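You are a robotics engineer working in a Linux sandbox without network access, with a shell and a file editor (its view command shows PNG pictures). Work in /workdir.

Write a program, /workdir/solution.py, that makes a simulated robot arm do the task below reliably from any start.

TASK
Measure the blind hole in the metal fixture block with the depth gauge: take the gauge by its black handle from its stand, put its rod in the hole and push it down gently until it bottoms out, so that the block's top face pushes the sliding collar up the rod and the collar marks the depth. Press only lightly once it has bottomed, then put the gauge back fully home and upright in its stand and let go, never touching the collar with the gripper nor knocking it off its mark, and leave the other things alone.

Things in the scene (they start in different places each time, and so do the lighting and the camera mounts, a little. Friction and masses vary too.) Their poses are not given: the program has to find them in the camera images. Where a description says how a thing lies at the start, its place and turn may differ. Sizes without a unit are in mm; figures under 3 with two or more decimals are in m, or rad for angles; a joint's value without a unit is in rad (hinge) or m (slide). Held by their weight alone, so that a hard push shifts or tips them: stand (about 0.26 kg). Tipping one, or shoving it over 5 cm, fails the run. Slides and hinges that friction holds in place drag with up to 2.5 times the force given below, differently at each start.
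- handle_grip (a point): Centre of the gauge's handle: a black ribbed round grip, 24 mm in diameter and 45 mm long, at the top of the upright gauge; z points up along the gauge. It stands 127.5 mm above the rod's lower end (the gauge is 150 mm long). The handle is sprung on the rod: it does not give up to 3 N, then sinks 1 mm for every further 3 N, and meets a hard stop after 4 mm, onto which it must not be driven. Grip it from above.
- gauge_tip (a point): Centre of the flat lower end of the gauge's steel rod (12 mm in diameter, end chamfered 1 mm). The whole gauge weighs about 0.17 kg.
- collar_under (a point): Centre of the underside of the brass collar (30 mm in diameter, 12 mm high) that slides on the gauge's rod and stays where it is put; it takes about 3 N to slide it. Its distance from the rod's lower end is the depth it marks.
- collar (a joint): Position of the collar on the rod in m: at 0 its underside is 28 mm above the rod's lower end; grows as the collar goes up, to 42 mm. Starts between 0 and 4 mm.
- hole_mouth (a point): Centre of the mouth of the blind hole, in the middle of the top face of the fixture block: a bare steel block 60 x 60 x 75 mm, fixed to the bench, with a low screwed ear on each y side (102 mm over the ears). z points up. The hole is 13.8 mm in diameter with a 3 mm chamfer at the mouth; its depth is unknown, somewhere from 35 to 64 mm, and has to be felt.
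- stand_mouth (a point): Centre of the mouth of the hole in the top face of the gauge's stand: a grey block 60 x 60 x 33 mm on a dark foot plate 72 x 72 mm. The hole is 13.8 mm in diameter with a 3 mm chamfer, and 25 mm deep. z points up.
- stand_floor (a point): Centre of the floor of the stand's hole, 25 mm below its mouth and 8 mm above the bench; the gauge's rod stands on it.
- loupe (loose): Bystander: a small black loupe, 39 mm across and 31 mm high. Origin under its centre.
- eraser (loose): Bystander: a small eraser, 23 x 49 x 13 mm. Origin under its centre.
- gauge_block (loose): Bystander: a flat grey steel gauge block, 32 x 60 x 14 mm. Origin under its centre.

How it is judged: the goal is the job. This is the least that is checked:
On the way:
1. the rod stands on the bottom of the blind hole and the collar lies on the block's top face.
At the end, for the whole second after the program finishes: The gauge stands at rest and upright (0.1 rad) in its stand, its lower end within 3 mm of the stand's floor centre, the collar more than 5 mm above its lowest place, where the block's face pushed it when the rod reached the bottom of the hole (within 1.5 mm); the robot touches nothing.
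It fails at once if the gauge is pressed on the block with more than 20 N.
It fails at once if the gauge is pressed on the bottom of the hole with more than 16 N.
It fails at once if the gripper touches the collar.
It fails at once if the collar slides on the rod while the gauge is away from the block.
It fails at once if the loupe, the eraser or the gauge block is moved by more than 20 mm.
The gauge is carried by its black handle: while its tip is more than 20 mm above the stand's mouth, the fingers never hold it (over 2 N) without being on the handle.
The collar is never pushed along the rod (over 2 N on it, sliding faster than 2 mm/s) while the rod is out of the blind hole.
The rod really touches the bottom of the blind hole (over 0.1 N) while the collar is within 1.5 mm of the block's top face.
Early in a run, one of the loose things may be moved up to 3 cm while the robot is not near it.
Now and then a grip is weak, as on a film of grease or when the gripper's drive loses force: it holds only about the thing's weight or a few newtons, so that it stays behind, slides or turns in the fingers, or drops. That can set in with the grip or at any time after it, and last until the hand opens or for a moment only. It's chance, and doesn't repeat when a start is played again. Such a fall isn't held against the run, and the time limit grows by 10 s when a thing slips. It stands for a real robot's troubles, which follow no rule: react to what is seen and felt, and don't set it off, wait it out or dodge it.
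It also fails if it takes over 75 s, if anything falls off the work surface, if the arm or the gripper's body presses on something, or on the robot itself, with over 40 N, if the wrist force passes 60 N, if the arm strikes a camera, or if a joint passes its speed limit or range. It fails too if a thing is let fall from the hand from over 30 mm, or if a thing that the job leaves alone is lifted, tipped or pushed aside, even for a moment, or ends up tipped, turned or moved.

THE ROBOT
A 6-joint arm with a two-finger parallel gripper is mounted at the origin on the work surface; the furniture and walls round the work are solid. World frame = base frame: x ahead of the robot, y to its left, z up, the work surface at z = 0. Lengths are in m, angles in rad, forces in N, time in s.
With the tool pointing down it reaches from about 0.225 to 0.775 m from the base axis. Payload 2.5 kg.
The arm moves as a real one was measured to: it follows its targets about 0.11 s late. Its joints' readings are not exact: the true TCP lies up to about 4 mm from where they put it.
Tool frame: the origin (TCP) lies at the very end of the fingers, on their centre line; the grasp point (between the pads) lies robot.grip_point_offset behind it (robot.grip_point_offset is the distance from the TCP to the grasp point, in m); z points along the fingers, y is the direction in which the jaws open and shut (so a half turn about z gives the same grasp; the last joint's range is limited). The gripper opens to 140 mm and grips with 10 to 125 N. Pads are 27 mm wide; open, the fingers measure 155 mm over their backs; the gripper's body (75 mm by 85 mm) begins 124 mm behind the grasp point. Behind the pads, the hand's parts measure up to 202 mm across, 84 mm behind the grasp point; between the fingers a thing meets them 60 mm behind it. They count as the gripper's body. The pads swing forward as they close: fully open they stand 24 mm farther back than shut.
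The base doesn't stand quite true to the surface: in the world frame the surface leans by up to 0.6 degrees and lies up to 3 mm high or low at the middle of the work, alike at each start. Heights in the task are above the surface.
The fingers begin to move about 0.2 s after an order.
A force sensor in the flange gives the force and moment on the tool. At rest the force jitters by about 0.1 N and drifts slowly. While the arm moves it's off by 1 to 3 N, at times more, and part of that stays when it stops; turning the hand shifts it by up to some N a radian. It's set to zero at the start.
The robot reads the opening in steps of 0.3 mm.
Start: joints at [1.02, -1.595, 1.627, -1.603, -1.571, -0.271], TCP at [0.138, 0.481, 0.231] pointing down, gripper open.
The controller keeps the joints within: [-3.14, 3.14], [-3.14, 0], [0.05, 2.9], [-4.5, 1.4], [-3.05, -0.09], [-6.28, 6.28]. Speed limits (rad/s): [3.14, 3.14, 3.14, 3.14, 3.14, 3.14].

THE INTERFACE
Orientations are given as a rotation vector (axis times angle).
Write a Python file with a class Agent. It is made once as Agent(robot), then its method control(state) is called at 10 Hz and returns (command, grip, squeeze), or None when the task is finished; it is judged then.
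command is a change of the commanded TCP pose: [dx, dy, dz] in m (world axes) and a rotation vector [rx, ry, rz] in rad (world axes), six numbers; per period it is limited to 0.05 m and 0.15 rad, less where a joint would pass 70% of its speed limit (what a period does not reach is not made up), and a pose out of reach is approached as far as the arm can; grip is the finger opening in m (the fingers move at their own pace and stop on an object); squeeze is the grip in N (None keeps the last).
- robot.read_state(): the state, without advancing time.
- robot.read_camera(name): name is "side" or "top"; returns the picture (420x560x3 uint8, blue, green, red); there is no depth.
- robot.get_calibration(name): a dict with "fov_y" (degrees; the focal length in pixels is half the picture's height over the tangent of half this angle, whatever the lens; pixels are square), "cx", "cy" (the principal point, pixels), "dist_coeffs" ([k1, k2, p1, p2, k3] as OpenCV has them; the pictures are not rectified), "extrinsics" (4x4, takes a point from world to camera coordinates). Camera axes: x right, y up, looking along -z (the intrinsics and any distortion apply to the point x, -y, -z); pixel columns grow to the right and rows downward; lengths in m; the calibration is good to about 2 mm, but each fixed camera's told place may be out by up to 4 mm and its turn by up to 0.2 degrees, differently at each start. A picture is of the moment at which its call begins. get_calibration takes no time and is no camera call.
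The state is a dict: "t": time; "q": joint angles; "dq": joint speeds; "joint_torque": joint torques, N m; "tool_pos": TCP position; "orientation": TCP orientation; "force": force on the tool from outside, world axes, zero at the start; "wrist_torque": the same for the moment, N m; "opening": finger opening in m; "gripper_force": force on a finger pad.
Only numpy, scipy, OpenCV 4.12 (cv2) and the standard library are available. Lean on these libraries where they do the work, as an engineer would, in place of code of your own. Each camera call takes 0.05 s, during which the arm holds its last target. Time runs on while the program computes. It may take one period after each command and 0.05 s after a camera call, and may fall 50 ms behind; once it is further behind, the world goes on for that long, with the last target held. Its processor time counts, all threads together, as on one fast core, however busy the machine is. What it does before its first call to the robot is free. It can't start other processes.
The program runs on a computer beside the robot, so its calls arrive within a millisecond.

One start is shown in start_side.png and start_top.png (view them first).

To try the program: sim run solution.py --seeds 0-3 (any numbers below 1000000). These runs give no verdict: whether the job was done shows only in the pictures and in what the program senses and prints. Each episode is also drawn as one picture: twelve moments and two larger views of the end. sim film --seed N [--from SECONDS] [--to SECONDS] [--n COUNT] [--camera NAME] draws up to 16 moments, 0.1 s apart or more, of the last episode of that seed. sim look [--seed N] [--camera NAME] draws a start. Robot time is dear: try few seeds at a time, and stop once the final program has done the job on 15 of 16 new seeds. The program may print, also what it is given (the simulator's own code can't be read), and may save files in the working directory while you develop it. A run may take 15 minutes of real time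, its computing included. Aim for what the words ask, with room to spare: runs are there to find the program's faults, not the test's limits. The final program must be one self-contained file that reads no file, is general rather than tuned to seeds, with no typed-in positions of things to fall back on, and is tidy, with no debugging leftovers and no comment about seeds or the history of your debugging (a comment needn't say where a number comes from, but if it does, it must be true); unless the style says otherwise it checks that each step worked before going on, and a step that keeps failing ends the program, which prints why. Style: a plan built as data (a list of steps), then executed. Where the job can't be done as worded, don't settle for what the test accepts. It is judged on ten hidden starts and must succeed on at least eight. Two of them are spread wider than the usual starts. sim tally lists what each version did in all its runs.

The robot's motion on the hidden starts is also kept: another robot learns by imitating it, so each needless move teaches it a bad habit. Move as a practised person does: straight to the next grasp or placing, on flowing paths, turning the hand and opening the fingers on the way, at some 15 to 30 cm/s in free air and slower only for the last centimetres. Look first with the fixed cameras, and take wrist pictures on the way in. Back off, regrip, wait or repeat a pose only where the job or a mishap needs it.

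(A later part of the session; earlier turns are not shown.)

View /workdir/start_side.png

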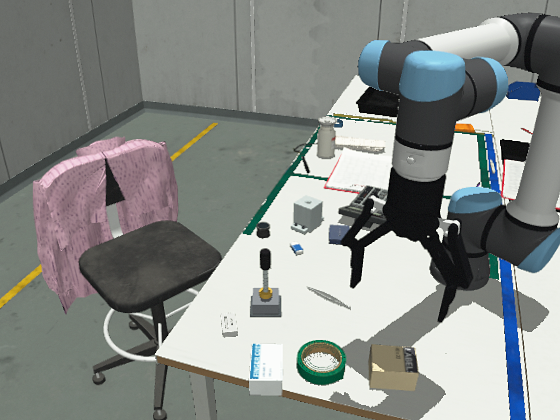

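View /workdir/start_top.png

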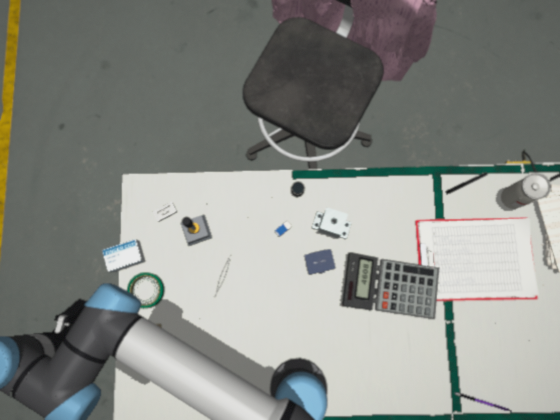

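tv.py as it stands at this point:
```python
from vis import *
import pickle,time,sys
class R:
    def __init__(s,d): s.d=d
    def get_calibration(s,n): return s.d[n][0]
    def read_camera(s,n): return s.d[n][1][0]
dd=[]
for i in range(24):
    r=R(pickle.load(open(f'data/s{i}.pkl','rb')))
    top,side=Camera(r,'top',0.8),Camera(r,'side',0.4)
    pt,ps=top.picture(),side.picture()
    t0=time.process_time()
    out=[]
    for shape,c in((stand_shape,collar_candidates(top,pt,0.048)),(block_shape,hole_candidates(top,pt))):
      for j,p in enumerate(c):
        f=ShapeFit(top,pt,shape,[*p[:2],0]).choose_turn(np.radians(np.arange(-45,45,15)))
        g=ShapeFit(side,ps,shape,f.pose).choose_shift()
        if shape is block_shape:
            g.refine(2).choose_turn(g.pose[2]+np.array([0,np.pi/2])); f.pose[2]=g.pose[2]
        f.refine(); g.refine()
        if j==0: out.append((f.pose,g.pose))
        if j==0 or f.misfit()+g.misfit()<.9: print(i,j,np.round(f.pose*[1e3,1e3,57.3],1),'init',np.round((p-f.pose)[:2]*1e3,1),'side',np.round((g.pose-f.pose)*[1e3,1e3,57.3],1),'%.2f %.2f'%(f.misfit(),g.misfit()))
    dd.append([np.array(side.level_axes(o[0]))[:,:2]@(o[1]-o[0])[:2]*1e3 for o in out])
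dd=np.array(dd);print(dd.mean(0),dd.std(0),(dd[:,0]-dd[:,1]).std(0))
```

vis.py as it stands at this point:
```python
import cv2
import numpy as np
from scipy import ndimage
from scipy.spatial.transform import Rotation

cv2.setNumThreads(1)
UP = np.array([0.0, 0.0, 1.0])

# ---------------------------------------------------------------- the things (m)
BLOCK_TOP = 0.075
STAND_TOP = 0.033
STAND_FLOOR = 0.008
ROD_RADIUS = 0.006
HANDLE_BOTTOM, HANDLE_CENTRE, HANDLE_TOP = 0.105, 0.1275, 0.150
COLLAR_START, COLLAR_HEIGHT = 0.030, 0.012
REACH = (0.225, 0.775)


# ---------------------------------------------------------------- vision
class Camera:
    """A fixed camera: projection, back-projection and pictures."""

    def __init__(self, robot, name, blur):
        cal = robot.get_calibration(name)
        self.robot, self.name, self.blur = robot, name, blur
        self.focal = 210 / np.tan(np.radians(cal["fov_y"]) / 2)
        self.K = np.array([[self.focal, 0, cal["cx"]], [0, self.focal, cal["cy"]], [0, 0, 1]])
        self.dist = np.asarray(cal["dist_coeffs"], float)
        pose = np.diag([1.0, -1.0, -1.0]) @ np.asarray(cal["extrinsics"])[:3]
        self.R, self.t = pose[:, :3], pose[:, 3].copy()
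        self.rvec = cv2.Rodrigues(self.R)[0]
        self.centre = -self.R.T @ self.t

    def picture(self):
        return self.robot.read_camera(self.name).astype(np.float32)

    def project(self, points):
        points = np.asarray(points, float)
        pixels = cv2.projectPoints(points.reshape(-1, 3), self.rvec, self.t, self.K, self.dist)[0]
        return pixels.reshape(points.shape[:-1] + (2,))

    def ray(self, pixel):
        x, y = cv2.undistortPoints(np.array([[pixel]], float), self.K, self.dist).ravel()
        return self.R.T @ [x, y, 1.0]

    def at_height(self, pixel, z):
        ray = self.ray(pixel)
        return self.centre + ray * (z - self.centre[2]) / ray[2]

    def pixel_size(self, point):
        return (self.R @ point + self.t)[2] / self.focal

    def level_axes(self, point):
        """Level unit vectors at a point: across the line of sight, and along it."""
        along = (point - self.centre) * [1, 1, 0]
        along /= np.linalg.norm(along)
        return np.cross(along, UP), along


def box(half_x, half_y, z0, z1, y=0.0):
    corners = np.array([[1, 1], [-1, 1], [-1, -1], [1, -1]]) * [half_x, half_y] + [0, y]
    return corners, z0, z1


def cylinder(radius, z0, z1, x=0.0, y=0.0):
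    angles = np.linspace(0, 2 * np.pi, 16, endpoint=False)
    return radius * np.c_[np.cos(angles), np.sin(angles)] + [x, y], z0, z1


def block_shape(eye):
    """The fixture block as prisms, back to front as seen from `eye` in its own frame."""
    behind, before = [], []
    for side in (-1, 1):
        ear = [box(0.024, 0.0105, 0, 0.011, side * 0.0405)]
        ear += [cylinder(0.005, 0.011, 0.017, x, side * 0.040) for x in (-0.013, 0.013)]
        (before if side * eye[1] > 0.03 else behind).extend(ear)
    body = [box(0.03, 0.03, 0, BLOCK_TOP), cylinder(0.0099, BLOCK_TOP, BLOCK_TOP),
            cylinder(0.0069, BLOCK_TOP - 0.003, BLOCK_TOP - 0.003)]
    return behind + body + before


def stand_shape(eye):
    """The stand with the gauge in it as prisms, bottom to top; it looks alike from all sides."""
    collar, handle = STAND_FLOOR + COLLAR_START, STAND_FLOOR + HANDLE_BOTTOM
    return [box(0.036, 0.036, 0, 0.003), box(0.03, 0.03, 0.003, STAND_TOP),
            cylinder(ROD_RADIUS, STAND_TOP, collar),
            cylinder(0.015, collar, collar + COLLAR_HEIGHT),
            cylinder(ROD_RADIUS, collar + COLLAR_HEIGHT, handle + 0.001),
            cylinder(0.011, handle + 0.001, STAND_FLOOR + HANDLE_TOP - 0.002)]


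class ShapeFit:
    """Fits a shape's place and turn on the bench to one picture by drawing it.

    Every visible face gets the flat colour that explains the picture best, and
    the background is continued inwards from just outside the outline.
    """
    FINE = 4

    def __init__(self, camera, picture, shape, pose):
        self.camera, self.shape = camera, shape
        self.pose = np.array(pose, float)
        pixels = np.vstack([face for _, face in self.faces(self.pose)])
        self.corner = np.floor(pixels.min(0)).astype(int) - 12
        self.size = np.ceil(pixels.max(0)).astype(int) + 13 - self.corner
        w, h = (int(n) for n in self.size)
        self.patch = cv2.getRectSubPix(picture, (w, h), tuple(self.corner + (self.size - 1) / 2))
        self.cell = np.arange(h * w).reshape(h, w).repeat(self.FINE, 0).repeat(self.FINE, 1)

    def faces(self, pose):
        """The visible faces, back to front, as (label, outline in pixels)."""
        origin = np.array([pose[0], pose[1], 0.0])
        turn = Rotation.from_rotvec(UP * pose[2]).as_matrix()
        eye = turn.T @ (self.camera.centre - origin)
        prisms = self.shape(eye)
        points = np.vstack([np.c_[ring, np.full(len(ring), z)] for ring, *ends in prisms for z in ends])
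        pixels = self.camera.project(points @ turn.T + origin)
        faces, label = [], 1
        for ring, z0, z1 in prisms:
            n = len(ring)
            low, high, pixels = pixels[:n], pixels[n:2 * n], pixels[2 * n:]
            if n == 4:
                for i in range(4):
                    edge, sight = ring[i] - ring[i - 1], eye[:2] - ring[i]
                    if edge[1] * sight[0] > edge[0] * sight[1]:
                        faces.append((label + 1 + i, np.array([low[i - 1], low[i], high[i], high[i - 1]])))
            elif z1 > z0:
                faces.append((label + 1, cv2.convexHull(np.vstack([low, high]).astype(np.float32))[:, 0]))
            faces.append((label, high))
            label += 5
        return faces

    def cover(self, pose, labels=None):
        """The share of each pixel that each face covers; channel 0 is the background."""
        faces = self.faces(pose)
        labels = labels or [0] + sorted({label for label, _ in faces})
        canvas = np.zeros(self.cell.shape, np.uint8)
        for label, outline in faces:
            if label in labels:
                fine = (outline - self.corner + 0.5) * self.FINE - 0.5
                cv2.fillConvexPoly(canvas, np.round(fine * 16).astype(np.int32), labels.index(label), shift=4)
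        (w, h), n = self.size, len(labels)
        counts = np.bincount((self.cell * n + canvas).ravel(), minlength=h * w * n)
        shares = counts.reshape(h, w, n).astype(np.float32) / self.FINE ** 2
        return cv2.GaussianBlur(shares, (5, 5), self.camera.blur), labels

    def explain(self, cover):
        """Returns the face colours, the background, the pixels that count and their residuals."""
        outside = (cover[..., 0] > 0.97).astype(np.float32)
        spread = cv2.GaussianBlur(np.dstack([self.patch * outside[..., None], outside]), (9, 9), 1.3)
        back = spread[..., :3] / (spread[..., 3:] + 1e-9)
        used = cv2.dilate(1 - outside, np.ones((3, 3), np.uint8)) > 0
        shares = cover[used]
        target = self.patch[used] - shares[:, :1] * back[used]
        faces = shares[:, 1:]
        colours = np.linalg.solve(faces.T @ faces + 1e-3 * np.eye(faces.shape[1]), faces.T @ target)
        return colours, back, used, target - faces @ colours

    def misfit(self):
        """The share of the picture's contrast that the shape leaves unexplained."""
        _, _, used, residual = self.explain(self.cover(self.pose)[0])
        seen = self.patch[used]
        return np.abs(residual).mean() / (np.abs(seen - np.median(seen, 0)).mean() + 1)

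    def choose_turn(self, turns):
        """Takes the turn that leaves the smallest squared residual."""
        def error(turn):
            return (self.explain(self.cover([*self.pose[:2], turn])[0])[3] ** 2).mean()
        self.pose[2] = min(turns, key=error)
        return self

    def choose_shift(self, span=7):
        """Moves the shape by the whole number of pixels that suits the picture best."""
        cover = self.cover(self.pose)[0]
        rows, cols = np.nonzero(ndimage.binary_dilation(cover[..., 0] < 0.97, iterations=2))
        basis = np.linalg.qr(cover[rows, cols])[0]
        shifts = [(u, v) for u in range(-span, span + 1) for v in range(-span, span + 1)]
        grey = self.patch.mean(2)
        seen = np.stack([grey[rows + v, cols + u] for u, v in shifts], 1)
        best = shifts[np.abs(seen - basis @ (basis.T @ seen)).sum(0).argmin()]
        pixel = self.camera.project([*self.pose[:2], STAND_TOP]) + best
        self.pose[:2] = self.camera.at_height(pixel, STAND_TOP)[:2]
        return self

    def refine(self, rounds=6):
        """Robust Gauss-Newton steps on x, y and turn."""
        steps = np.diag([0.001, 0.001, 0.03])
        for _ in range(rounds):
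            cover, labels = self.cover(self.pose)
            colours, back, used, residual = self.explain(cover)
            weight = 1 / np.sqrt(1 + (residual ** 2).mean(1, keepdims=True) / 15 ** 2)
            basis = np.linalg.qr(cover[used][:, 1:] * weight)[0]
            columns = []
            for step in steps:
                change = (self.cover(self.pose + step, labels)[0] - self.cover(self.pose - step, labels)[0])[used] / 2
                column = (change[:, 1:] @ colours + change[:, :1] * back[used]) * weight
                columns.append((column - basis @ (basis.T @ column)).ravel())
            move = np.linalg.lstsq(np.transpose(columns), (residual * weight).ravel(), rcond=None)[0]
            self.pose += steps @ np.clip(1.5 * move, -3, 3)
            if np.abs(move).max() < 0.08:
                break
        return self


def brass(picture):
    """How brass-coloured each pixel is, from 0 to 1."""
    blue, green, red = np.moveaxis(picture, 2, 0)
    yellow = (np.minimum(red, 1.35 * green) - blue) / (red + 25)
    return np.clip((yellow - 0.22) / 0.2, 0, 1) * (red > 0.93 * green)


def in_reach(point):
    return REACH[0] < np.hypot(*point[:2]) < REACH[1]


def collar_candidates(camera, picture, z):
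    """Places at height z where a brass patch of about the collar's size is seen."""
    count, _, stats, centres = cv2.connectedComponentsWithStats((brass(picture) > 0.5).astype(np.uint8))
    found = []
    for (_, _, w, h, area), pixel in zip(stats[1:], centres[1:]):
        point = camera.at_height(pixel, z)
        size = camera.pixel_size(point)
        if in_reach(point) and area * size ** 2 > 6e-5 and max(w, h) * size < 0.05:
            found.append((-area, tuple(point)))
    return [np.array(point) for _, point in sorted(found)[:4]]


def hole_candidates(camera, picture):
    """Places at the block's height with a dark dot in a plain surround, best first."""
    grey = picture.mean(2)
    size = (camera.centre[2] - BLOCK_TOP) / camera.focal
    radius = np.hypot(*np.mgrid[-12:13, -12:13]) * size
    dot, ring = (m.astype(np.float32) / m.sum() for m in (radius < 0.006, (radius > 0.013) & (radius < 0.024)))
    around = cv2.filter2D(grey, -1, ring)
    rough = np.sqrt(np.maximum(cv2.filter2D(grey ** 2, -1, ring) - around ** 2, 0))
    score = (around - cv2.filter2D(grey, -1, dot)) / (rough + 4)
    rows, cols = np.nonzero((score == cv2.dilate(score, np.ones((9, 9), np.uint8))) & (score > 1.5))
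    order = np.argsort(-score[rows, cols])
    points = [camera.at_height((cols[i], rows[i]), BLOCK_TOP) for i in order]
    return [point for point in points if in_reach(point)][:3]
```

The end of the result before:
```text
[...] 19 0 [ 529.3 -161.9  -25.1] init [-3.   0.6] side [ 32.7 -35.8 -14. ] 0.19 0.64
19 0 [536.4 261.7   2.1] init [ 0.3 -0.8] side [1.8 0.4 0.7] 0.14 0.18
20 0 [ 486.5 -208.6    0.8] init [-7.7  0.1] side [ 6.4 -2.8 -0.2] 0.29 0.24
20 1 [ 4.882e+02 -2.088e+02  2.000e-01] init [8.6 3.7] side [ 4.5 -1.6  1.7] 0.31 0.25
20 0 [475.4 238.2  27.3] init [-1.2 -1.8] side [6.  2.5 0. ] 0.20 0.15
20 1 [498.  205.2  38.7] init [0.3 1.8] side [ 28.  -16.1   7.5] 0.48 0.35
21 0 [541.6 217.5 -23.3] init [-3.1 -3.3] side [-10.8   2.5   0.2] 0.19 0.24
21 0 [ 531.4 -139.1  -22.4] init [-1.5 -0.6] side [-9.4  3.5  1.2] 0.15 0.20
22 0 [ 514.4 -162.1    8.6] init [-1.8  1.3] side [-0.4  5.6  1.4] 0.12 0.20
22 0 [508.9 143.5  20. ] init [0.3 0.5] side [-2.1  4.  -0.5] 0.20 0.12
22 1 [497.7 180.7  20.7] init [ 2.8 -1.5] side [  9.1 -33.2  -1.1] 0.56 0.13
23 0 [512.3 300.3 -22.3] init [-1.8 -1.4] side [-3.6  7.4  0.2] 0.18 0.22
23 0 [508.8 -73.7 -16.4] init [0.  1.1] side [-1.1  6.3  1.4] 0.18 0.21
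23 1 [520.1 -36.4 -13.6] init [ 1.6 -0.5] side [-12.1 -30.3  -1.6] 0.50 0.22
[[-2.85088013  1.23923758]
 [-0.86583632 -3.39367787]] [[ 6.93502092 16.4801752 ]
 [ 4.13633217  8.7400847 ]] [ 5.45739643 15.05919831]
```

```bash
cd /workdir; python - <<'E'
s=open('vis.py').read()
a=s.index('    def choose_shift'); b=s.index('    def refine')
s=s[:a]+'''    def choose_shift(self, span=7):
        """Moves the shape by the whole pixels that put most of its edges on the picture's edges."""
        drawn = np.stack(np.gradient(self.cover(self.pose)[0], axis=(0, 1)), -1)
        strength = np.linalg.norm(drawn, axis=-1)
        rows, cols = np.nonzero(strength.max(2) > 0.25)
        normals = drawn[rows, cols, strength[rows, cols].argmax(1)]
        seen = np.stack(np.gradient(self.patch.mean(2), axis=(0, 1)), -1)

        def score(shift):
            across = (seen[rows + shift[1], cols + shift[0]] * normals).sum(1)
            return np.sqrt(np.abs(across)).sum()

        shift = max(product(range(-span, span + 1), repeat=2), key=score)
        pixel = self.camera.project([*self.pose[:2], STAND_TOP]) + shift
        self.pose[:2] = self.camera.at_height(pixel, STAND_TOP)[:2]
        return self

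'''+s[b:]
s=s.replace("import cv2\n","from collections import Counter, deque, namedtuple\nfrom itertools import product\n\nimport cv2\n",1).replace("from scipy import ndimage\n","from scipy import ndimage\nfrom scipy.interpolate import BPoly\n")
open('vis.py','w').write(s)
E
OMP_NUM_THREADS=1 python tv.py
```

```text
0 0 [529.9 178.1 -27.6] init [-2.6 -0.1] side [-7.8 13.1  0. ] 0.21 0.20
0 0 [ 542.1 -144.5   12.8] init [-1.1  0.6] side [-7.5 14.5  0.7] 0.16 0.24
1 0 [ 477.8 -136.9   25.9] init [-2.   1.5] side [ 2.7 -6.4 -0.1] 0.20 0.24
1 0 [492.2 324.8  -5.4] init [1.1 0.6] side [ 1.6 -3.1  1.2] 0.10 0.14
1 2 [184.9 256.7 -35.9] init [ 0.7 -0. ] side [ 17.  -27.4  17.2] 0.36 0.36
2 0 [494.5 260.1 -23. ] init [-1.2 -1.1] side [-1.5 11.8 -0.5] 0.21 0.19
2 0 [519.  -88.  -25.8] init [-1.5  0.1] side [-0.9 12.9  0.8] 0.16 0.23
3 0 [ 475.2 -107.4    4.9] init [-4.6  2. ] side [ 1.  -3.7  0.9] 0.11 0.18
3 0 [474.2 268.6 -19.8] init [-1.8  1. ] side [0.4 2.2 0.6] 0.12 0.10
4 0 [484.8 133.5 -24.3] init [-2.8 -0.7] side [ 3.3  7.1 -0.2] 0.11 0.21
4 0 [ 460.7 -280.9  -18.8] init [-1.1  0.8] side [5.3 5.5 0.6] 0.10 0.16
5 0 [ 432.5 -227.6  -12.4] init [-1.3  1.3] side [1.7 1.4 0.6] 0.19 0.20
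5 0 [485.9 220.9 -26.6] init [-0.2 -0.3] side [0.3 3.2 0.7] 0.14 0.12
6 0 [447.9 273.   -6.7] init [-1.9 -3.8] side [-0.9  6.3 -0.2] 0.18 0.18
6 0 [480.8 -92.4  -9.5] init [-0.8  1.3] side [-1.8  3.4 -0.8] 0.11 0.13
6 1 [ 483.2 -130.5   65.1] init [-2.3  1.5] side [-5.7 42.2  5.6] 0.54 0.27
7 0 [485.8 -95.8 -15.5] init [-2.6  1.1] side [-0.8  2.2 -0.1] 0.11 0.19
7 0 [508.3 306.5  18.4] init [ 0.6 -0.6] side [-1.6  3.7  0.8] 0.12 0.10
8 0 [419.3 247.6  16.5] init [-2.6 -1.5] side [ 0.7 -4.4 -0.7] 0.20 0.17
8 0 [ 457.4 -223.1   -7.2] init [-1.4 -0.3] side [  1.8 -12.8   0.7] 0.15 0.19
9 0 [ 507.3 -125.5   15.8] init [-1.6  1.1] side [-5.2 18.4 -0.7] 0.19 0.20
9 0 [518.8 198.3  23.2] init [1.2 1.3] side [-6.1 13.8  3. ] 0.12 0.15
9 2 [502.1 231.8  34.3] init [ 0.9 -0.1] side [ 10.4 -19.9  -8.5] 0.45 0.14
10 0 [468.7 202.5 -20.4] init [-3.2 -3. ] side [-1.9  9.7  0.5] 0.12 0.26
10 0 [ 437.8 -205.    19.6] init [-0.6 -1.3] side [-0.9  7.6 -1.4] 0.21 0.23
11 0 [527.9 131.  -28.1] init [-1.7 -0.5] side [14.   2.3  0.5] 0.17 0.23
11 0 [ 530.8 -216.9  -20.6] init [-0.1  2.3] side [14.6 -1.   0.4] 0.12 0.20
12 0 [ 477.3 -248.7  -18.7] init [-1.3  1.6] side [ 3.4 -2.1  2.3] 0.14 0.20
12 0 [471.5 236.4 -22.3] init [ 1.2 -0.9] side [-0.5  3.   0.4] 0.13 0.11
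13 0 [ 449.7 -134.2  -13.5] init [-4.4  1.3] side [-5.   1.9  0.1] 0.17 0.19
13 0 [505.2 254.3 -29. ] init [0.4 1.4] side [-5.4  1.9  0.5] 0.12 0.11
14 0 [ 513.5 -241.2   20.8] init [-2.5  1.1] side [ 3.2  2.1 -1.4] 0.23 0.25
14 0 [525.8 135.6  12.1] init [-0.3 -1.2] side [3.4 0.4 1.4] 0.19 0.18
15 0 [439.2 233.1 -26.1] init [-2.8 -2.8] side [-3.4  4.7 -0.7] 0.17 0.20
15 0 [ 431.2 -246.7   -8.3] init [ 1.2 -0.7] side [-3.4  2.5  0.1] 0.14 0.16
15 2 [166.9 360.2 -42.1] init [ 0.2 -2.7] side [ 2.3  2.6 -6.1] 0.40 0.34
16 0 [ 544.7 -345.    -8.6] init [-1.6  2.1] side [ 4.6 -3.5  0.4] 0.20 0.30
16 0 [540.  104.1  20.3] init [0.4 0.3] side [ 2.1  1.5 -1.5] 0.18 0.19
16 2 [548.   69.5  93.6] init [3.7 1.9] side [-8.2 34.5  9.6] 0.48 0.28
17 0 [500.7  97.5  -7.8] init [-3.1  0.1] side [ 2.5 -4.8  0.8] 0.20 0.23
17 0 [ 457.  -275.     6.9] init [-0.4  0.4] side [  4.5 -11.9   0.8] 0.09 0.19
18 0 [472.8 -97.2 -23.9] init [-2.9  1.6] side [-0.5  2.6 -0.3] 0.08 0.19
18 0 [433.7 318.6   3.4] init [-1.8  1. ] side [-1.7  3.6  1.9] 0.20 0.12
19 0 [ 529.3 -161.9  -25.1] init [-3.   0.6] side [ 3.  -1.5 -0.6] 0.19 0.24
19 0 [536.4 261.7   2.1] init [ 0.3 -0.8] side [2.  0.4 0.8] 0.14 0.17
20 0 [ 486.5 -208.6    0.8] init [-7.7  0.1] side [ 6.4 -2.8 -0.2] 0.29 0.24
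20 1 [ 4.882e+02 -2.088e+02  2.000e-01] init [8.6 3.7] side [ 5.1 -3.8  2.9] 0.31 0.25
20 0 [475.4 238.2  27.3] init [-1.2 -1.8] side [6.  2.5 0. ] 0.20 0.15
20 1 [497.  206.5 -55.5] init [1.3 0.5] side [-16.5  33.5  -4.7] 0.51 0.17
21 0 [541.6 217.5 -23.3] init [-3.1 -3.3] side [-10.8   2.5   0.2] 0.19 0.24
21 0 [ 531.4 -139.1  -22.4] init [-1.5 -0.6] side [-9.4  3.5  1.2] 0.15 0.20
21 2 [ 222.8 -614.2   34.1] init [0.8 3.7] side [10.1 80.6 17.8] 0.68 0.21
22 0 [ 514.4 -162.1    8.6] init [-1.8  1.3] side [-0.4  5.6  1.4] 0.12 0.20
22 0 [508.9 143.5  20. ] init [0.3 0.5] side [-2.1  4.  -0.5] 0.20 0.12
22 1 [497.7 180.7  20.7] init [ 2.8 -1.5] side [  9.1 -33.2  -1.1] 0.56 0.13
23 0 [512.3 300.3 -22.3] init [-1.8 -1.4] side [-3.6  7.4  0.2] 0.18 0.22
23 0 [508.8 -73.7 -16.4] init [0.  1.1] side [-1.1  6.3  1.4] 0.18 0.21
23 1 [520.1 -36.4 -13.6] init [ 1.6 -0.5] side [-12.1 -30.3  -1.6] 0.50 0.22
[[-1.28683472 -2.73709252]
 [-0.99955508 -2.68474926]] [[3.96394585 6.70734894]
 [3.98253415 6.78738304]] [0.96917773 3.60895112]
```

```bash
cd /workdir; cat > ctl.py <<'E'


def locate(top, side, top_picture, side_picture, shape, candidates):
    """The candidate that the shape fits best: its place on the bench as each camera has it."""
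    best = None
    for point in candidates:
        above = ShapeFit(top, top_picture, shape, [*point[:2], 0])
        above.choose_turn(np.radians(np.arange(-45, 45, 15)))
        beside = ShapeFit(side, side_picture, shape, above.pose).choose_shift().refine(2)
        above.pose[2] = beside.choose_turn(beside.pose[2] + np.array([0, np.pi / 2])).pose[2]
        misfit = above.refine().misfit() + beside.refine().misfit()
        if misfit < (best[0] if best else 0.8):
            best = misfit, above.pose * LEVEL, beside.pose * LEVEL
        if misfit < 0.55:
            break
    return best and best[1:]


def find_collar(camera, picture, expected, span):
    """The pixel at the middle of the brass within `span` of the expected point, or None."""
    centre = np.round(camera.project(expected))
    half = int((span + 0.016) / camera.pixel_size(expected))
    weight = brass(cv2.getRectSubPix(picture, (2 * half + 1,) * 2, tuple(centre)))
    count, blobs, stats, _ = cv2.connectedComponentsWithStats((weight > 0.5).astype(np.uint8))
    if count < 2 or stats[1:, 4].max() * camera.pixel_size(expected) ** 2 < 1.5e-4:
        return None
    blob = ndimage.binary_dilation(blobs == 1 + stats[1:, 4].argmax(), iterations=2)
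    return centre - half + ndimage.center_of_mass(weight * blob)[::-1]


def sample(camera, picture, points):
    """The picture's brightness at an array (rows x columns x 3) of points."""
    return cv2.remap(picture, camera.project(points).astype(np.float32), None, cv2.INTER_LINEAR,
                     borderMode=cv2.BORDER_REPLICATE).max(2)


def handle_rise(camera, picture, tip):
    """How far the black handle is seen above where a gauge with this tip would have it, or None.

    The handle's lower end is where a long black stretch of the axis gives way to the steel rod.
    """
    across, along = camera.level_axes(tip)
    heights = np.arange(-65, 85)
    axis = tip - 0.011 * along + np.outer(HANDLE_BOTTOM + heights / 1000, UP)
    profile = sample(camera, picture, axis[:, None] + np.outer([-0.002, 0, 0.002], across)).mean(1)
    black = np.percentile(profile, 15)
    light = np.clip((profile - black - 8) / 25, 0, 1)
    kernel = np.r_[np.full(15, 1 / 15), np.full(30, -1 / 30)]
    score = np.correlate(light, kernel)
    return (heights[score.argmax()] + 15) / 1000 if score.max() > 0.6 else None


def finger_offset(camera, picture, tcp, jaw_axis, opening):
    """Where the open black fingers are seen less where the joints put them: (across, up), or None."""
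    step, span = 0.0005, 32
    across, along = camera.level_axes(tcp)
    sideways, heights = np.arange(-140, 141) * step, np.arange(-65, 96) * step
    swing = PAD_SWING * (opening / MAX_OPENING) ** 2
    ends = tcp + swing * UP - PAD_HALF_WIDTH * along
    seen = sample(camera, picture, ends + sideways[None, :, None] * across + heights[:, None, None] * UP)
    dark = 1 - np.clip((seen - np.percentile(seen, 3) - 8) / 35, 0, 1)
    x, z = np.meshgrid(sideways[span:-span], heights[span:-span])
    off_pad = np.abs(np.abs(x) - (opening + PAD_THICKNESS) / 2 * abs(jaw_axis @ across)) - PAD_THICKNESS / 2
    pad = (off_pad < 0) & (z > 0)
    beside = (off_pad < 0.006) & (z > 0) & ~pad
    below = (off_pad < 0) & (z <= 0)
    per_pad = pad / pad.sum()
    score = cv2.matchTemplate(dark.astype(np.float32), (per_pad - beside / beside.sum()).astype(np.float32),
                              cv2.TM_CCORR)
    column = np.unravel_index(score.argmax(), score.shape)[1]
    ending = cv2.matchTemplate(dark.astype(np.float32), (pad * 1.0 - below).astype(np.float32), cv2.TM_CCORR)
    if score.max() < 0.4:
        return None
    return (column - span) * step, (ending[:, column].argmax() - span) * step


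# ---------------------------------------------------------------- paths
def curve(*controls):
    """Points along a Bezier curve; two control points give a straight line."""
    return BPoly(np.array(controls)[:, None], [0, 1])(np.linspace(0, 1, 30 * len(controls)))


def timed(pieces, start_speed=0.0, end_speed=0.0):
    """One point per period along the joined pieces, within the limits on speed and acceleration."""
    points = np.vstack(pieces)
    points = points[np.r_[True, np.linalg.norm(np.diff(points, axis=0), axis=1) > 1e-7]]
    if len(points) < 3:
        return points[-1:]
    steps = np.diff(points, axis=0)
    lengths = np.linalg.norm(steps, axis=1)
    bend = np.linalg.norm(np.diff(steps / lengths[:, None], axis=0), axis=1) * 2 / (lengths[1:] + lengths[:-1])
    speed = np.r_[start_speed, np.minimum(TRAVEL_SPEED, np.sqrt(TRAVEL_ACCEL / (bend + 1e-9))), end_speed]
    for i, length in enumerate(lengths):
        speed[i + 1] = min(speed[i + 1], np.sqrt(speed[i] ** 2 + 2 * TRAVEL_ACCEL * length))
    for i, length in reversed(list(enumerate(lengths))):
        speed[i] = min(speed[i], np.sqrt(speed[i + 1] ** 2 + 2 * TRAVEL_ACCEL * length))
    times = np.r_[0, np.cumsum(2 * lengths / (speed[1:] + speed[:-1]))]
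    moments = np.linspace(0, times[-1], int(np.ceil(times[-1] / PERIOD)) + 1)[1:]
    return np.column_stack([np.interp(moments, times, axis) for axis in points.T])


def at(point, z):
    return np.array([point[0], point[1], z])


# ---------------------------------------------------------------- the job
class Mishap(Exception):
    """A step's check failed; `remedy` lists the steps to take before trying it again."""

    def __init__(self, reason, remedy=()):
        super().__init__(reason)
        self.remedy = remedy


class Step(namedtuple("Step", "name action args")):
    """One entry of the plan: `action(*args)` yields once per control period."""

    def __new__(cls, name, action, *args):
        return super().__new__(cls, name, action, args)


class Hole:
    """The stand's hole or the blind hole."""

    def __init__(self, name, top, depth):
        self.name, self.top = name, top
        self.depth = depth      # how deep the gauge sits in it
        self.mouth = None       # in the arm's coordinates
        self.seen = None        # the mouth as the side camera has it
        self.misses = 0

    @property
    def rest(self):
        return self.mouth - self.depth * UP


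class Agent:
    def __init__(self, robot):
        self.robot = robot
        self.top, self.side = Camera(robot, "top", 0.8), Camera(robot, "side", 0.4)
        self.state = robot.read_state()
        self.target = np.array(self.state["tool_pos"])
        self.turn = Rotation.from_rotvec(self.state["orientation"])
        self.sent = self.target.copy(), self.turn
        self.grip, self.squeeze = self.state["opening"], SQUEEZE
        self.stand = Hole("stand", STAND_TOP, STAND_TOP - STAND_FLOOR)
        self.block = Hole("block", BLOCK_TOP, COLLAR_START)
        self.grip_height = HANDLE_CENTRE - robot.grip_point_offset
        self.length = self.grip_height      # from the TCP down to the gauge's tip
        self.collar = COLLAR_START          # from the gauge's tip up to the collar
        self.bias = np.zeros(3)             # the side camera's coordinates less the arm's
        self.zero = np.zeros(3)
        self.loads = deque(maxlen=3)
        self.run = self.execute([
            Step("find the stand and the block", self.survey),
            Step("reach for the handle", self.reach),
            Step("grip the handle", self.close),
            Step("lift the gauge out and carry it to the block", self.carry, self.stand, self.block),
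            Step("put the rod in the blind hole", self.enter, self.block),
            Step("push until it bottoms out", self.push),
            Step("lift the gauge out and carry it to the stand", self.carry, self.block, self.stand),
            Step("put the rod in the stand", self.enter, self.stand),
            Step("lower the gauge home", self.seat),
            Step("let go and withdraw", self.leave),
        ])

    def control(self, state):
        self.state = state
        moment = state["wrist_torque"]
        self.loads.append([-moment[1] / WRIST_TO_TIP, moment[0] / WRIST_TO_TIP, state["force"][2]])
        try:
            next(self.run)
        except StopIteration:
            return None
        position, turn = self.sent
        self.sent = self.target.copy(), self.turn
        return np.r_[self.target - position, (self.turn * turn.inv()).as_rotvec()], self.grip, self.squeeze

    def execute(self, plan):
        todo, failures = deque(plan), Counter()
        while todo:
            step = todo.popleft()
            try:
                yield from step.action(*step.args)
            except Mishap as mishap:
                failures[step.name] += 1
                print(f"{self.state['t']:.1f} s, {step.name}: {mishap}")
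                if mishap.remedy is None or failures[step.name] >= MAX_TRIES:
                    print(f"Giving up: could not {step.name}.")
                    return
                todo.extendleft(reversed([*mishap.remedy, step]))
        print(f"Done: the hole is about {self.block.depth * 1000:.0f} mm deep.")

    # ---- senses and small moves
    @property
    def tip(self):
        return self.state["tool_pos"] - self.length * UP

    @property
    def load(self):
        """The force on the rod's tip; the wrist's moment gives its level part best."""
        return self.loads[-1] - self.zero

    def tare(self):
        self.zero = np.mean(self.loads, axis=0)

    def hold(self, periods):
        for _ in range(periods):
            yield

    def follow(self, points):
        for self.target in points:
            yield

    def line_to(self, goal, start_speed=0.0, end_speed=0.0):
        yield from self.follow(timed([curve(self.target, goal)], start_speed, end_speed))

    def feel_down(self, speed):
        """One period of descent, giving way to any sideways force on the rod."""
        self.check_hold()
        side = self.load * LEVEL
        size = np.linalg.norm(side)
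        give = np.clip(SIDE_GIVE * (size - SIDE_DEADBAND), 0, 0.0008)
        self.target = self.target + side * give / max(size, 1e-9) - speed * PERIOD * UP
        yield

    def check_hold(self):
        if self.state["opening"] < HANDLE_OPENING[0]:
            raise Mishap("the gauge has left the fingers", None)

    def slip(self, picture=None):
        """How far the gauge has slid up in the fingers (down is negative); 0 if too little to see."""
        picture = self.side.picture() if picture is None else picture
        rise = handle_rise(self.side, picture, self.tip + self.bias)
        if rise is None or abs(rise) < SLIP_SEEN:
            return 0.0
        self.length -= rise
        return rise

    def regrip_steps(self, hole):
        return [Step("set the gauge down", self.set_down, hole), Step("grip the handle anew", self.regrip, hole)]

    # ---- steps
    def survey(self):
        top_picture, side_picture = self.top.picture(), self.side.picture()
        collar_height = STAND_FLOOR + COLLAR_START + COLLAR_HEIGHT
        gaps = []
        for hole, shape, candidates in (
                (self.stand, stand_shape, collar_candidates(self.top, top_picture, collar_height)),
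                (self.block, block_shape, hole_candidates(self.top, top_picture))):
            places = locate(self.top, self.side, top_picture, side_picture, shape, candidates)
            if not places:
                yield
                raise Mishap(f"the {hole.name} is not in the pictures")
            above, beside = places
            across, along = self.side.level_axes(above)
            hole.mouth = at(above + across * ((beside - above) @ across), hole.top)
            hole.seen = at(beside, hole.top)
            gaps.append((beside - above) @ across)
        self.lateral = np.mean(gaps) / 2
        self.collar_pixel = find_collar(self.side, side_picture, self.stand.seen + 0.011 * UP, 0.01)

    def reach(self):
        """Swings over the gauge, checks the fingers' place in the side camera, and goes down round the handle."""
        across, along = self.side.level_axes(self.stand.mouth)
        view = self.side.level_axes((self.stand.mouth + self.block.mouth) / 2)[0]
        view = across
        jaw_axis = view * np.sign(view @ self.turn.apply([0, 1, 0]))
        upright = Rotation.from_matrix(np.column_stack([np.cross(jaw_axis, -UP), jaw_axis, -UP]))
        over = at(self.stand.mouth - self.lateral * across, STAND_FLOOR + HANDLE_TOP + 0.012)
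        high = max(self.target[2], over[2] + 0.06)
        points = timed([curve(self.target, at((self.target + over) / 2, high), at(over, high), over)], end_speed=0.06)
        first, swing = self.turn, (upright * self.turn.inv()).as_rotvec()
        for share, self.target in zip(np.linspace(0, 1.15, len(points) + 1)[1:].clip(0, 1), points):
            self.turn = Rotation.from_rotvec(swing * share ** 2 * (3 - 2 * share)) * first
            self.grip = max(OPEN, MAX_OPENING - share * 0.12)
            yield

        picture = self.side.picture()
        offset = finger_offset(self.side, picture, self.state["tool_pos"], jaw_axis, self.state["opening"])
        if offset is None:
            offset = self.lateral, 0.0
        sight = self.stand.seen + HANDLE_TOP * UP - self.side.centre
        run_per_drop = np.hypot(*sight[:2]) / -sight[2]
        further = (self.stand.seen - self.stand.mouth) @ along - offset[1] * run_per_drop
        correction = -offset[0] * across + np.clip(SIDE_TRUST * further, -0.005, 0.005) * along
        self.dbg = offset, further, self.lateral
        for hole in (self.stand, self.block):
            hole.mouth = hole.mouth + correction
        self.bias = self.stand.seen - self.stand.mouth
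        goal = self.stand.rest + self.grip_height * UP
        down = 0.02 * UP
        yield from self.follow(timed([curve(self.target, self.target - down / 2, goal + down, goal)], 0.06))

    def close(self):
        self.grip, self.squeeze = 0.0, SQUEEZE
        last = np.inf
        for count in range(12):
            yield
            if count > 1 and abs(self.state["opening"] - last) < 0.002:
                break
            last = self.state["opening"]
        if not HANDLE_OPENING[0] < self.state["opening"] < HANDLE_OPENING[1]:
            raise Mishap("the fingers did not close on the handle", None)

    def carry(self, source, goal):
        """Straight up out of one hole, then in one arc to just above the other."""
        lift = self.length * UP
        clear = at(self.target, source.top + 0.006 + self.length)
        hover = goal.mouth + HOVER * UP + lift
        high = BLOCK_TOP + 0.055 + self.length
        start, checked = self.state["tool_pos"][2], False
        arc = curve(clear, at(clear, high), at(hover, high), hover)
        for self.target in timed([curve(self.target, clear), arc], end_speed=0.03):
            yield
            if not checked and self.state["tool_pos"][2] - start > 0.008:
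                checked = True
                if self.slip():
                    raise Mishap("the gauge slides in the fingers", self.regrip_steps(source))
            self.check_hold()

    def enter(self, hole):
        """Lines the rod up by the side camera and feels it in over the chamfer."""
        picture = self.side.picture()
        self.slip(picture)
        centre = self.tip + self.bias + (self.collar + COLLAR_HEIGHT / 2) * UP
        pixel = find_collar(self.side, picture, centre, 0.012)
        aim = hole.mouth.copy()
        if pixel is not None and hole is self.block and not hole.misses:
            across = self.side.level_axes(centre)[0]
            rod = self.side.at_height(pixel, centre[2])
            aim += across * np.clip((hole.seen - rod + self.tip - hole.mouth) @ across, -0.005, 0.005)
            self.dbg = aim - hole.mouth
            hole.mouth = aim
        aim = aim + self.search_offset(hole)
        start = self.target
        for share in (0.5, 0.85, 1.0):
            self.target = start + share * (aim + (0.007 + self.length) * UP - start)
            yield
        self.tare()
        blocked = 0
        while self.tip[2] > hole.top - ENTERED:
            yield from self.feel_down(ENTER_SPEED * np.clip(1 - self.load[2] / 4, -0.5, 1))
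            flat = self.load[2] > 2.5 and np.hypot(*self.load[:2]) < 0.15 * self.load[2]
            blocked += 5 if flat else 1
            if blocked > 45:
                hole.misses += 1
                raise Mishap("the rod stands beside the hole", [Step("lift the rod clear", self.back_off, hole)])
        hole.mouth = at(self.target, hole.top)
        hole.misses = 0

    def search_offset(self, hole):
        across, along = self.side.level_axes(hole.mouth)
        a, b = SEARCH[hole.misses % len(SEARCH)]
        return a * along + b * across

    def back_off(self, hole):
        yield from self.line_to(self.target + 0.008 * UP)

    def push(self):
        """Pushes the collar up until the force exceeds all that the collar's friction can give."""
        hole, count = self.block, 0
        while self.load[2] < BOTTOM_FORCE:
            depth = hole.top - self.tip[2]
            if depth > MAX_DEPTH + 0.008:
                raise Mishap("no bottom is felt", self.regrip_steps(hole))
            speed = np.interp(depth, [MIN_DEPTH - 0.016, MIN_DEPTH - 0.009], [0.03, PUSH_SPEED])
            yield from self.feel_down(min(speed, np.interp(self.load[2], [6, BOTTOM_FORCE], [speed, 0.003])))
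            count += 1
            if count % 10 == 0 and self.load[2] < BOTTOM_FORCE - 2 and self.slip():
                raise Mishap("the gauge slides in the fingers", self.regrip_steps(hole))
        yield from self.hold(1)
        hole.depth = self.collar = hole.top - self.tip[2] - spring_travel(self.load[2])
        hole.mouth = at(self.target, hole.top)

    def seat(self):
        hole = self.stand
        while self.load[2] < SEAT_FORCE:
            gap = self.tip[2] - STAND_FLOOR
            if gap < -0.008:
                raise Mishap("the stand's floor is not felt", self.regrip_steps(hole))
            yield from self.feel_down(np.interp(gap, [0.004, 0.012], [0.007, 0.03]))
        if self.tip[2] - STAND_FLOOR > 0.007:
            raise Mishap("the rod sticks in the stand", [Step("lift the rod clear", self.back_off, hole)])

    def open(self):
        self.grip = OPEN
        for _ in range(10):
            yield
            if self.state["opening"] > HANDLE_OPENING[1] + 0.008:
                return
        raise Mishap("the fingers do not open")

    def leave(self):
        yield from self.open()
        yield from self.line_to(at(self.target, STAND_FLOOR + HANDLE_TOP + 0.03))

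    def set_down(self, hole):
        """Lowers the gauge until the hole it is in carries it."""
        yield from self.line_to(at(hole.mouth, min(self.target[2], hole.rest[2] + self.length)))
        yield from self.hold(1)

    def regrip(self, hole):
        yield from self.open()
        self.slip()
        rest = self.tip[2]
        self.length = self.grip_height
        yield from self.line_to(at(self.target, rest + self.length))
        yield from self.close()


def spring_travel(force):
    """How far the handle has sunk on the rod when the tip presses with this force."""
    return max(force - GAUGE_WEIGHT - 3, 0) / 3000
E
python - <<'E'
s=open('/workdir/vis.py').read()
s=s.replace('''UP = np.array([0.0, 0.0, 1.0])
''','''UP, LEVEL = np.array([0.0, 0.0, 1.0]), np.array([1.0, 1.0, 0.0])
''').replace('''REACH = (0.225, 0.775)
''','''MIN_DEPTH, MAX_DEPTH = 0.035, 0.064
GAUGE_WEIGHT = 1.7

# ---------------------------------------------------------------- the robot
PERIOD = 0.1
REACH = (0.225, 0.775)
MAX_OPENING, PAD_SWING, PAD_HALF_WIDTH, PAD_THICKNESS = 0.140, 0.024, 0.0135, 0.0075
WRIST_TO_TIP = 0.35

# ---------------------------------------------------------------- how the job is done
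TRAVEL_SPEED, TRAVEL_ACCEL = 0.28, 0.7
ENTER_SPEED, PUSH_SPEED = 0.014, 0.006
OPEN, SQUEEZE, HANDLE_OPENING = 0.060, 50.0, (0.018, 0.028)
HOVER, ENTERED = 0.012, 0.009
BOTTOM_FORCE, SEAT_FORCE = 9.5, 2.5
SIDE_GIVE, SIDE_DEADBAND = 0.0003, 0.25
SIDE_TRUST = 0.35
SLIP_SEEN = 0.006
SEARCH = [(0, 0), (0.006, 0), (-0.006, 0), (0, 0.006), (0, -0.006), (0.011, 0), (-0.011, 0)]
MAX_TRIES = len(SEARCH)
''')
open('/workdir/vis.py','w').write(s)
E
cat > harness.py <<'E'

import pickle as _p, time as _t
_A=Agent
_hr=handle_rise
def handle_rise(*a):
    r=_hr(*a); print('   rise',r); return r
class Agent(_A):
    def __init__(s,robot):
        s.log=[]; s.pics=[]; s.cur=''; s.dbg=None; s.key=str(_t.time_ns())[-9:]; print('KEY',s.key)
        rc=robot.read_camera
        class W:
            grip_point_offset=robot.grip_point_offset
            get_calibration=staticmethod(robot.get_calibration); read_state=staticmethod(robot.read_state)
            def read_camera(w,n):
                im=rc(n); s.pics.append((n,s.state,im,s.cur)); return im
        s.cal={n:robot.get_calibration(n) for n in('top','side')}
        super().__init__(W())
    def execute(s,plan):
        def wrap(st):
            def act(*a):
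                s.cur=st.name
                yield from st.action(*a)
                print('  %.1f ok %s tip %s load %s'%(s.state['t'],st.name,np.round(s.tip*1e3,1),np.round(s.load,1)), s.dbg if s.dbg is not None else ''); s.dbg=None
            return Step(st.name,act,*st.args)
        return super().execute([wrap(st) for st in plan])
    def inject(s,r): return r
    def control(s,st):
        r=super().control(st)
        if r is not None: r=s.inject(r)
        s.log.append((st,s.target.copy(),s.load,s.tip,s.cur))
        if r is None or st['t']>73: _p.dump((s.log,s.pics,s.cal),open('/workdir/data/k%s.pkl'%s.key,'wb'))
        return r
E
cat > go.sh <<'E'
cat vis.py ctl.py > solution.py; cat solution.py harness.py $2 > dev.py
sim run dev.py --seeds $1 > log.txt; python - <<'P'
import re,os
t=open('log.txt').read()
for s,k in re.findall(r'seed (\d+):[^K]*?KEY (\d+)',t,re.S):
    if os.path.exists(f'data/k{k}.pkl'): os.rename(f'data/k{k}.pkl',f'data/r{s}.pkl')
P
grep -v KEY log.txt | sed 's/peaks (.*)://'
E
cat > plot.py <<'E'
import pickle,sys,numpy as np
np.set_printoptions(precision=1,suppress=True,linewidth=200,floatmode='fixed')
log,pics,cal=pickle.load(open(f'data/r{sys.argv[1]}.pkl','rb'))
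for st,tg,ld,tip,cur in log:
    if float(sys.argv[2])<=st['t']<=float(sys.argv[3]): print('%.2f'%st['t'],tip*1e3,ld,'%.1f %.1f'%(st['opening']*1e3,st['gripper_force']),cur[:8])
E
bash go.sh 0-3
```

```text
seed 0: ran (21.57 s, 0.12 s of it while the program computed)
   {'wrist_N': 8.51, 'joint_speed': 0.36}
  printed:
      0.0 ok find the stand and the block tip [138.1 480.6 122.5] load [ 0. -0.  0.] 
      3.0 ok reach for the handle tip [526.8 179.4  12.6] load [-0.4  0.1 -0.8] ((np.float64(0.0), np.float64(-0.004)), np.float64(-0.006867811977061076), np.float64(0.0011475903525520912))
      3.5 ok grip the handle tip [527.  179.5   8.2] load [-1.1 -0.2  2.4] 
       rise 0.0
      5.4 ok lift the gauge out and carry it to the block tip [ 538.6 -139.2   92.8] load [-0.4 -0.6 -2.4] 
       rise -0.003
      7.1 ok put the rod in the blind hole tip [ 538.8 -143.1   65.6] load [-0.   0.   0.1] [4.00608715e-05 1.34056637e-05 0.00000000e+00]
       rise -0.002
       rise -0.002
       rise -0.002
       rise -0.002
       rise -0.002
       rise -0.002
      14.5 ok push until it bottoms out tip [ 538.7 -143.2   10.6] load [-0.2 -0.1 10.6] 
       rise -0.003
      16.7 ok lift the gauge out and carry it to the stand tip [526.8 177.9  52.1] load [-0.   0.3 -1.3] 
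       rise -0.001
      18.4 ok put the rod in the stand tip [526.8 179.5  23.4] load [ 0.  -0.   0.2] 
      19.3 ok lower the gauge home tip [526.9 179.5   8.2] load [-0.3 -0.1  4. ] 
      20.3 ok let go and withdraw tip [527.2 179.5  75.1] load [ 0.1 -0.   1.3] 
    Done: the hole is about 62 mm deep.
seed 1: ran (22.54 s, 0.34 s of it while the program computed)
   {'wrist_N': 8.5, 'joint_speed': 0.35}
  printed:
      0.0 ok find the stand and the block tip [138.1 480.6 122.5] load [-0.  0.  0.] 
      4.0 ok reach for the handle tip [ 478.4 -135.1   12.7] load [-0.   0.1 -0.7] ((np.float64(0.0005), np.float64(0.005)), np.float64(-0.004395732667942097), np.float64(-0.00021291144234560587))
      4.5 ok grip the handle tip [ 478.7 -135.2    8.2] load [-0.5  0.2  2.1] 
       rise 0.003
      6.9 ok lift the gauge out and carry it to the block tip [492.2 321.8  92.4] load [ 0.   0.7 -1.4] 
       rise 0.003
      8.8 ok put the rod in the blind hole tip [493.2 326.8  64.7] load [ 0.  -0.   0.3] [0.00082619 0.00036529 0.        ]
       rise 0.002
       rise 0.003
       rise 0.002
      15.0 ok push until it bottoms out tip [493.2 326.8  22.3] load [-0.6 -0.4 10.6] 
       rise 0.003
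      17.7 ok lift the gauge out and carry it to the stand tip [ 478.5 -132.8   52.1] load [-0.  -0.4 -1.1] 
       rise 0.003
      19.3 ok put the rod in the stand tip [ 478.5 -135.1   23.7] load [ 0.   0.  -0.5] 
      20.2 ok lower the gauge home tip [ 478.5 -135.1    8.3] load [-0.2 -0.   3.1] 
      21.2 ok let go and withdraw tip [ 478.8 -135.3   75. ] load [-0.  -0.   1.8] 
    Done: the hole is about 51 mm deep.
seed 2: ran (20.88 s, 0.23 s of it while the program computed)
   {'wrist_N': 9.49, 'joint_speed': 0.35}
  printed:
      0.0 ok find the stand and the block tip [138.1 480.6 122.5] load [-0. -0.  0.] 
      2.9 ok reach for the handle tip [491.6 262.   12.6] load [-0.1  0.  -1.3] ((np.float64(-0.005), np.float64(-0.0025)), np.float64(-0.008245251005573485), np.float64(-0.0015262867076863407))
      3.4 ok grip the handle tip [491.7 262.1   8.2] load [-0.7 -0.2  2.7] 
       rise 0.001
      5.4 ok lift the gauge out and carry it to the block tip [515.7 -82.3  92.8] load [ 0.  -0.5 -1.1] 
       rise -0.002
      7.1 ok put the rod in the blind hole tip [514.5 -86.8  65.3] load [-0.   0.  -0.2] [-0.00153572 -0.00048864  0.        ]
       rise -0.001
       rise -0.002
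       rise -0.001
       rise -0.002
       rise -0.002
       rise -0.001
      13.8 ok push until it bottoms out tip [514.3 -87.1  14.9] load [-0.4  0.1 10.3] 
       rise -0.001
      16.0 ok lift the gauge out and carry it to the stand tip [491.5 260.1  52.5] load [-0.1  0.3 -0.6] 
       rise 0.001
      17.7 ok put the rod in the stand tip [491.5 262.   23.5] load [-0.  -0.  -0.4] 
      18.6 ok lower the gauge home tip [491.5 262.    8.2] load [-0.2 -0.1  4.2] 
      19.6 ok let go and withdraw tip [491.9 262.1  75.1] load [ 0.  -0.   1.9] 
    Done: the hole is about 58 mm deep.
seed 3: ran (21.01 s, 0.26 s of it while the program computed)
   {'wrist_N': 9.84, 'joint_speed': 0.35}
  printed:
      0.0 ok find the stand and the block tip [138.1 480.6 122.5] load [-0. -0.  0.] 
      3.8 ok reach for the handle tip [ 474.3 -107.    12.7] load [-0.1  0.1 -1.2] ((np.float64(-0.0005), np.float64(0.0025)), np.float64(-0.0014509890411300089), np.float64(-0.0002871660846350587))
      4.3 ok grip the handle tip [ 474.6 -107.1    8.2] load [-0.3  0.3  2.3] 
       rise 0.002
      6.5 ok lift the gauge out and carry it to the block tip [474.7 265.2  92.7] load [-0.1  0.5 -2.1] 
       rise -0.001
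      8.1 ok put the rod in the blind hole tip [474.1 269.1  65. ] load [-0.  -0.   0.2] [-0.00057846 -0.00024328  0.        ]
       rise -0.001
       rise -0.001
       rise -0.001
       rise -0.001
      13.6 ok push until it bottoms out tip [474.  269.1  21.6] load [-0.1 -0.1 10.5] 
       rise -0.001
      16.0 ok lift the gauge out and carry it to the stand tip [ 474.3 -105.    52.2] load [-0.  -0.4 -0.8] 
       rise 0.002
      17.7 ok put the rod in the stand tip [ 474.3 -107.    23.7] load [0.  0.1 0.5] 
      18.7 ok lower the gauge home tip [ 474.5 -107.1    7.9] load [-0.8  0.3  5.2] 
      19.7 ok let go and withdraw tip [ 474.7 -107.2   75. ] load [0.  0.  2.3] 
    Done: the hole is about 51 mm deep.
seed 0 drawn, picture: /workdir/pics/film_31_0.png
seed 1 drawn, picture: /workdir/pics/film_31_1.png
seed 2 drawn, picture: /workdir/pics/film_31_2.png
seed 3 drawn, picture: /workdir/pics/film_31_3.png
4 run
```

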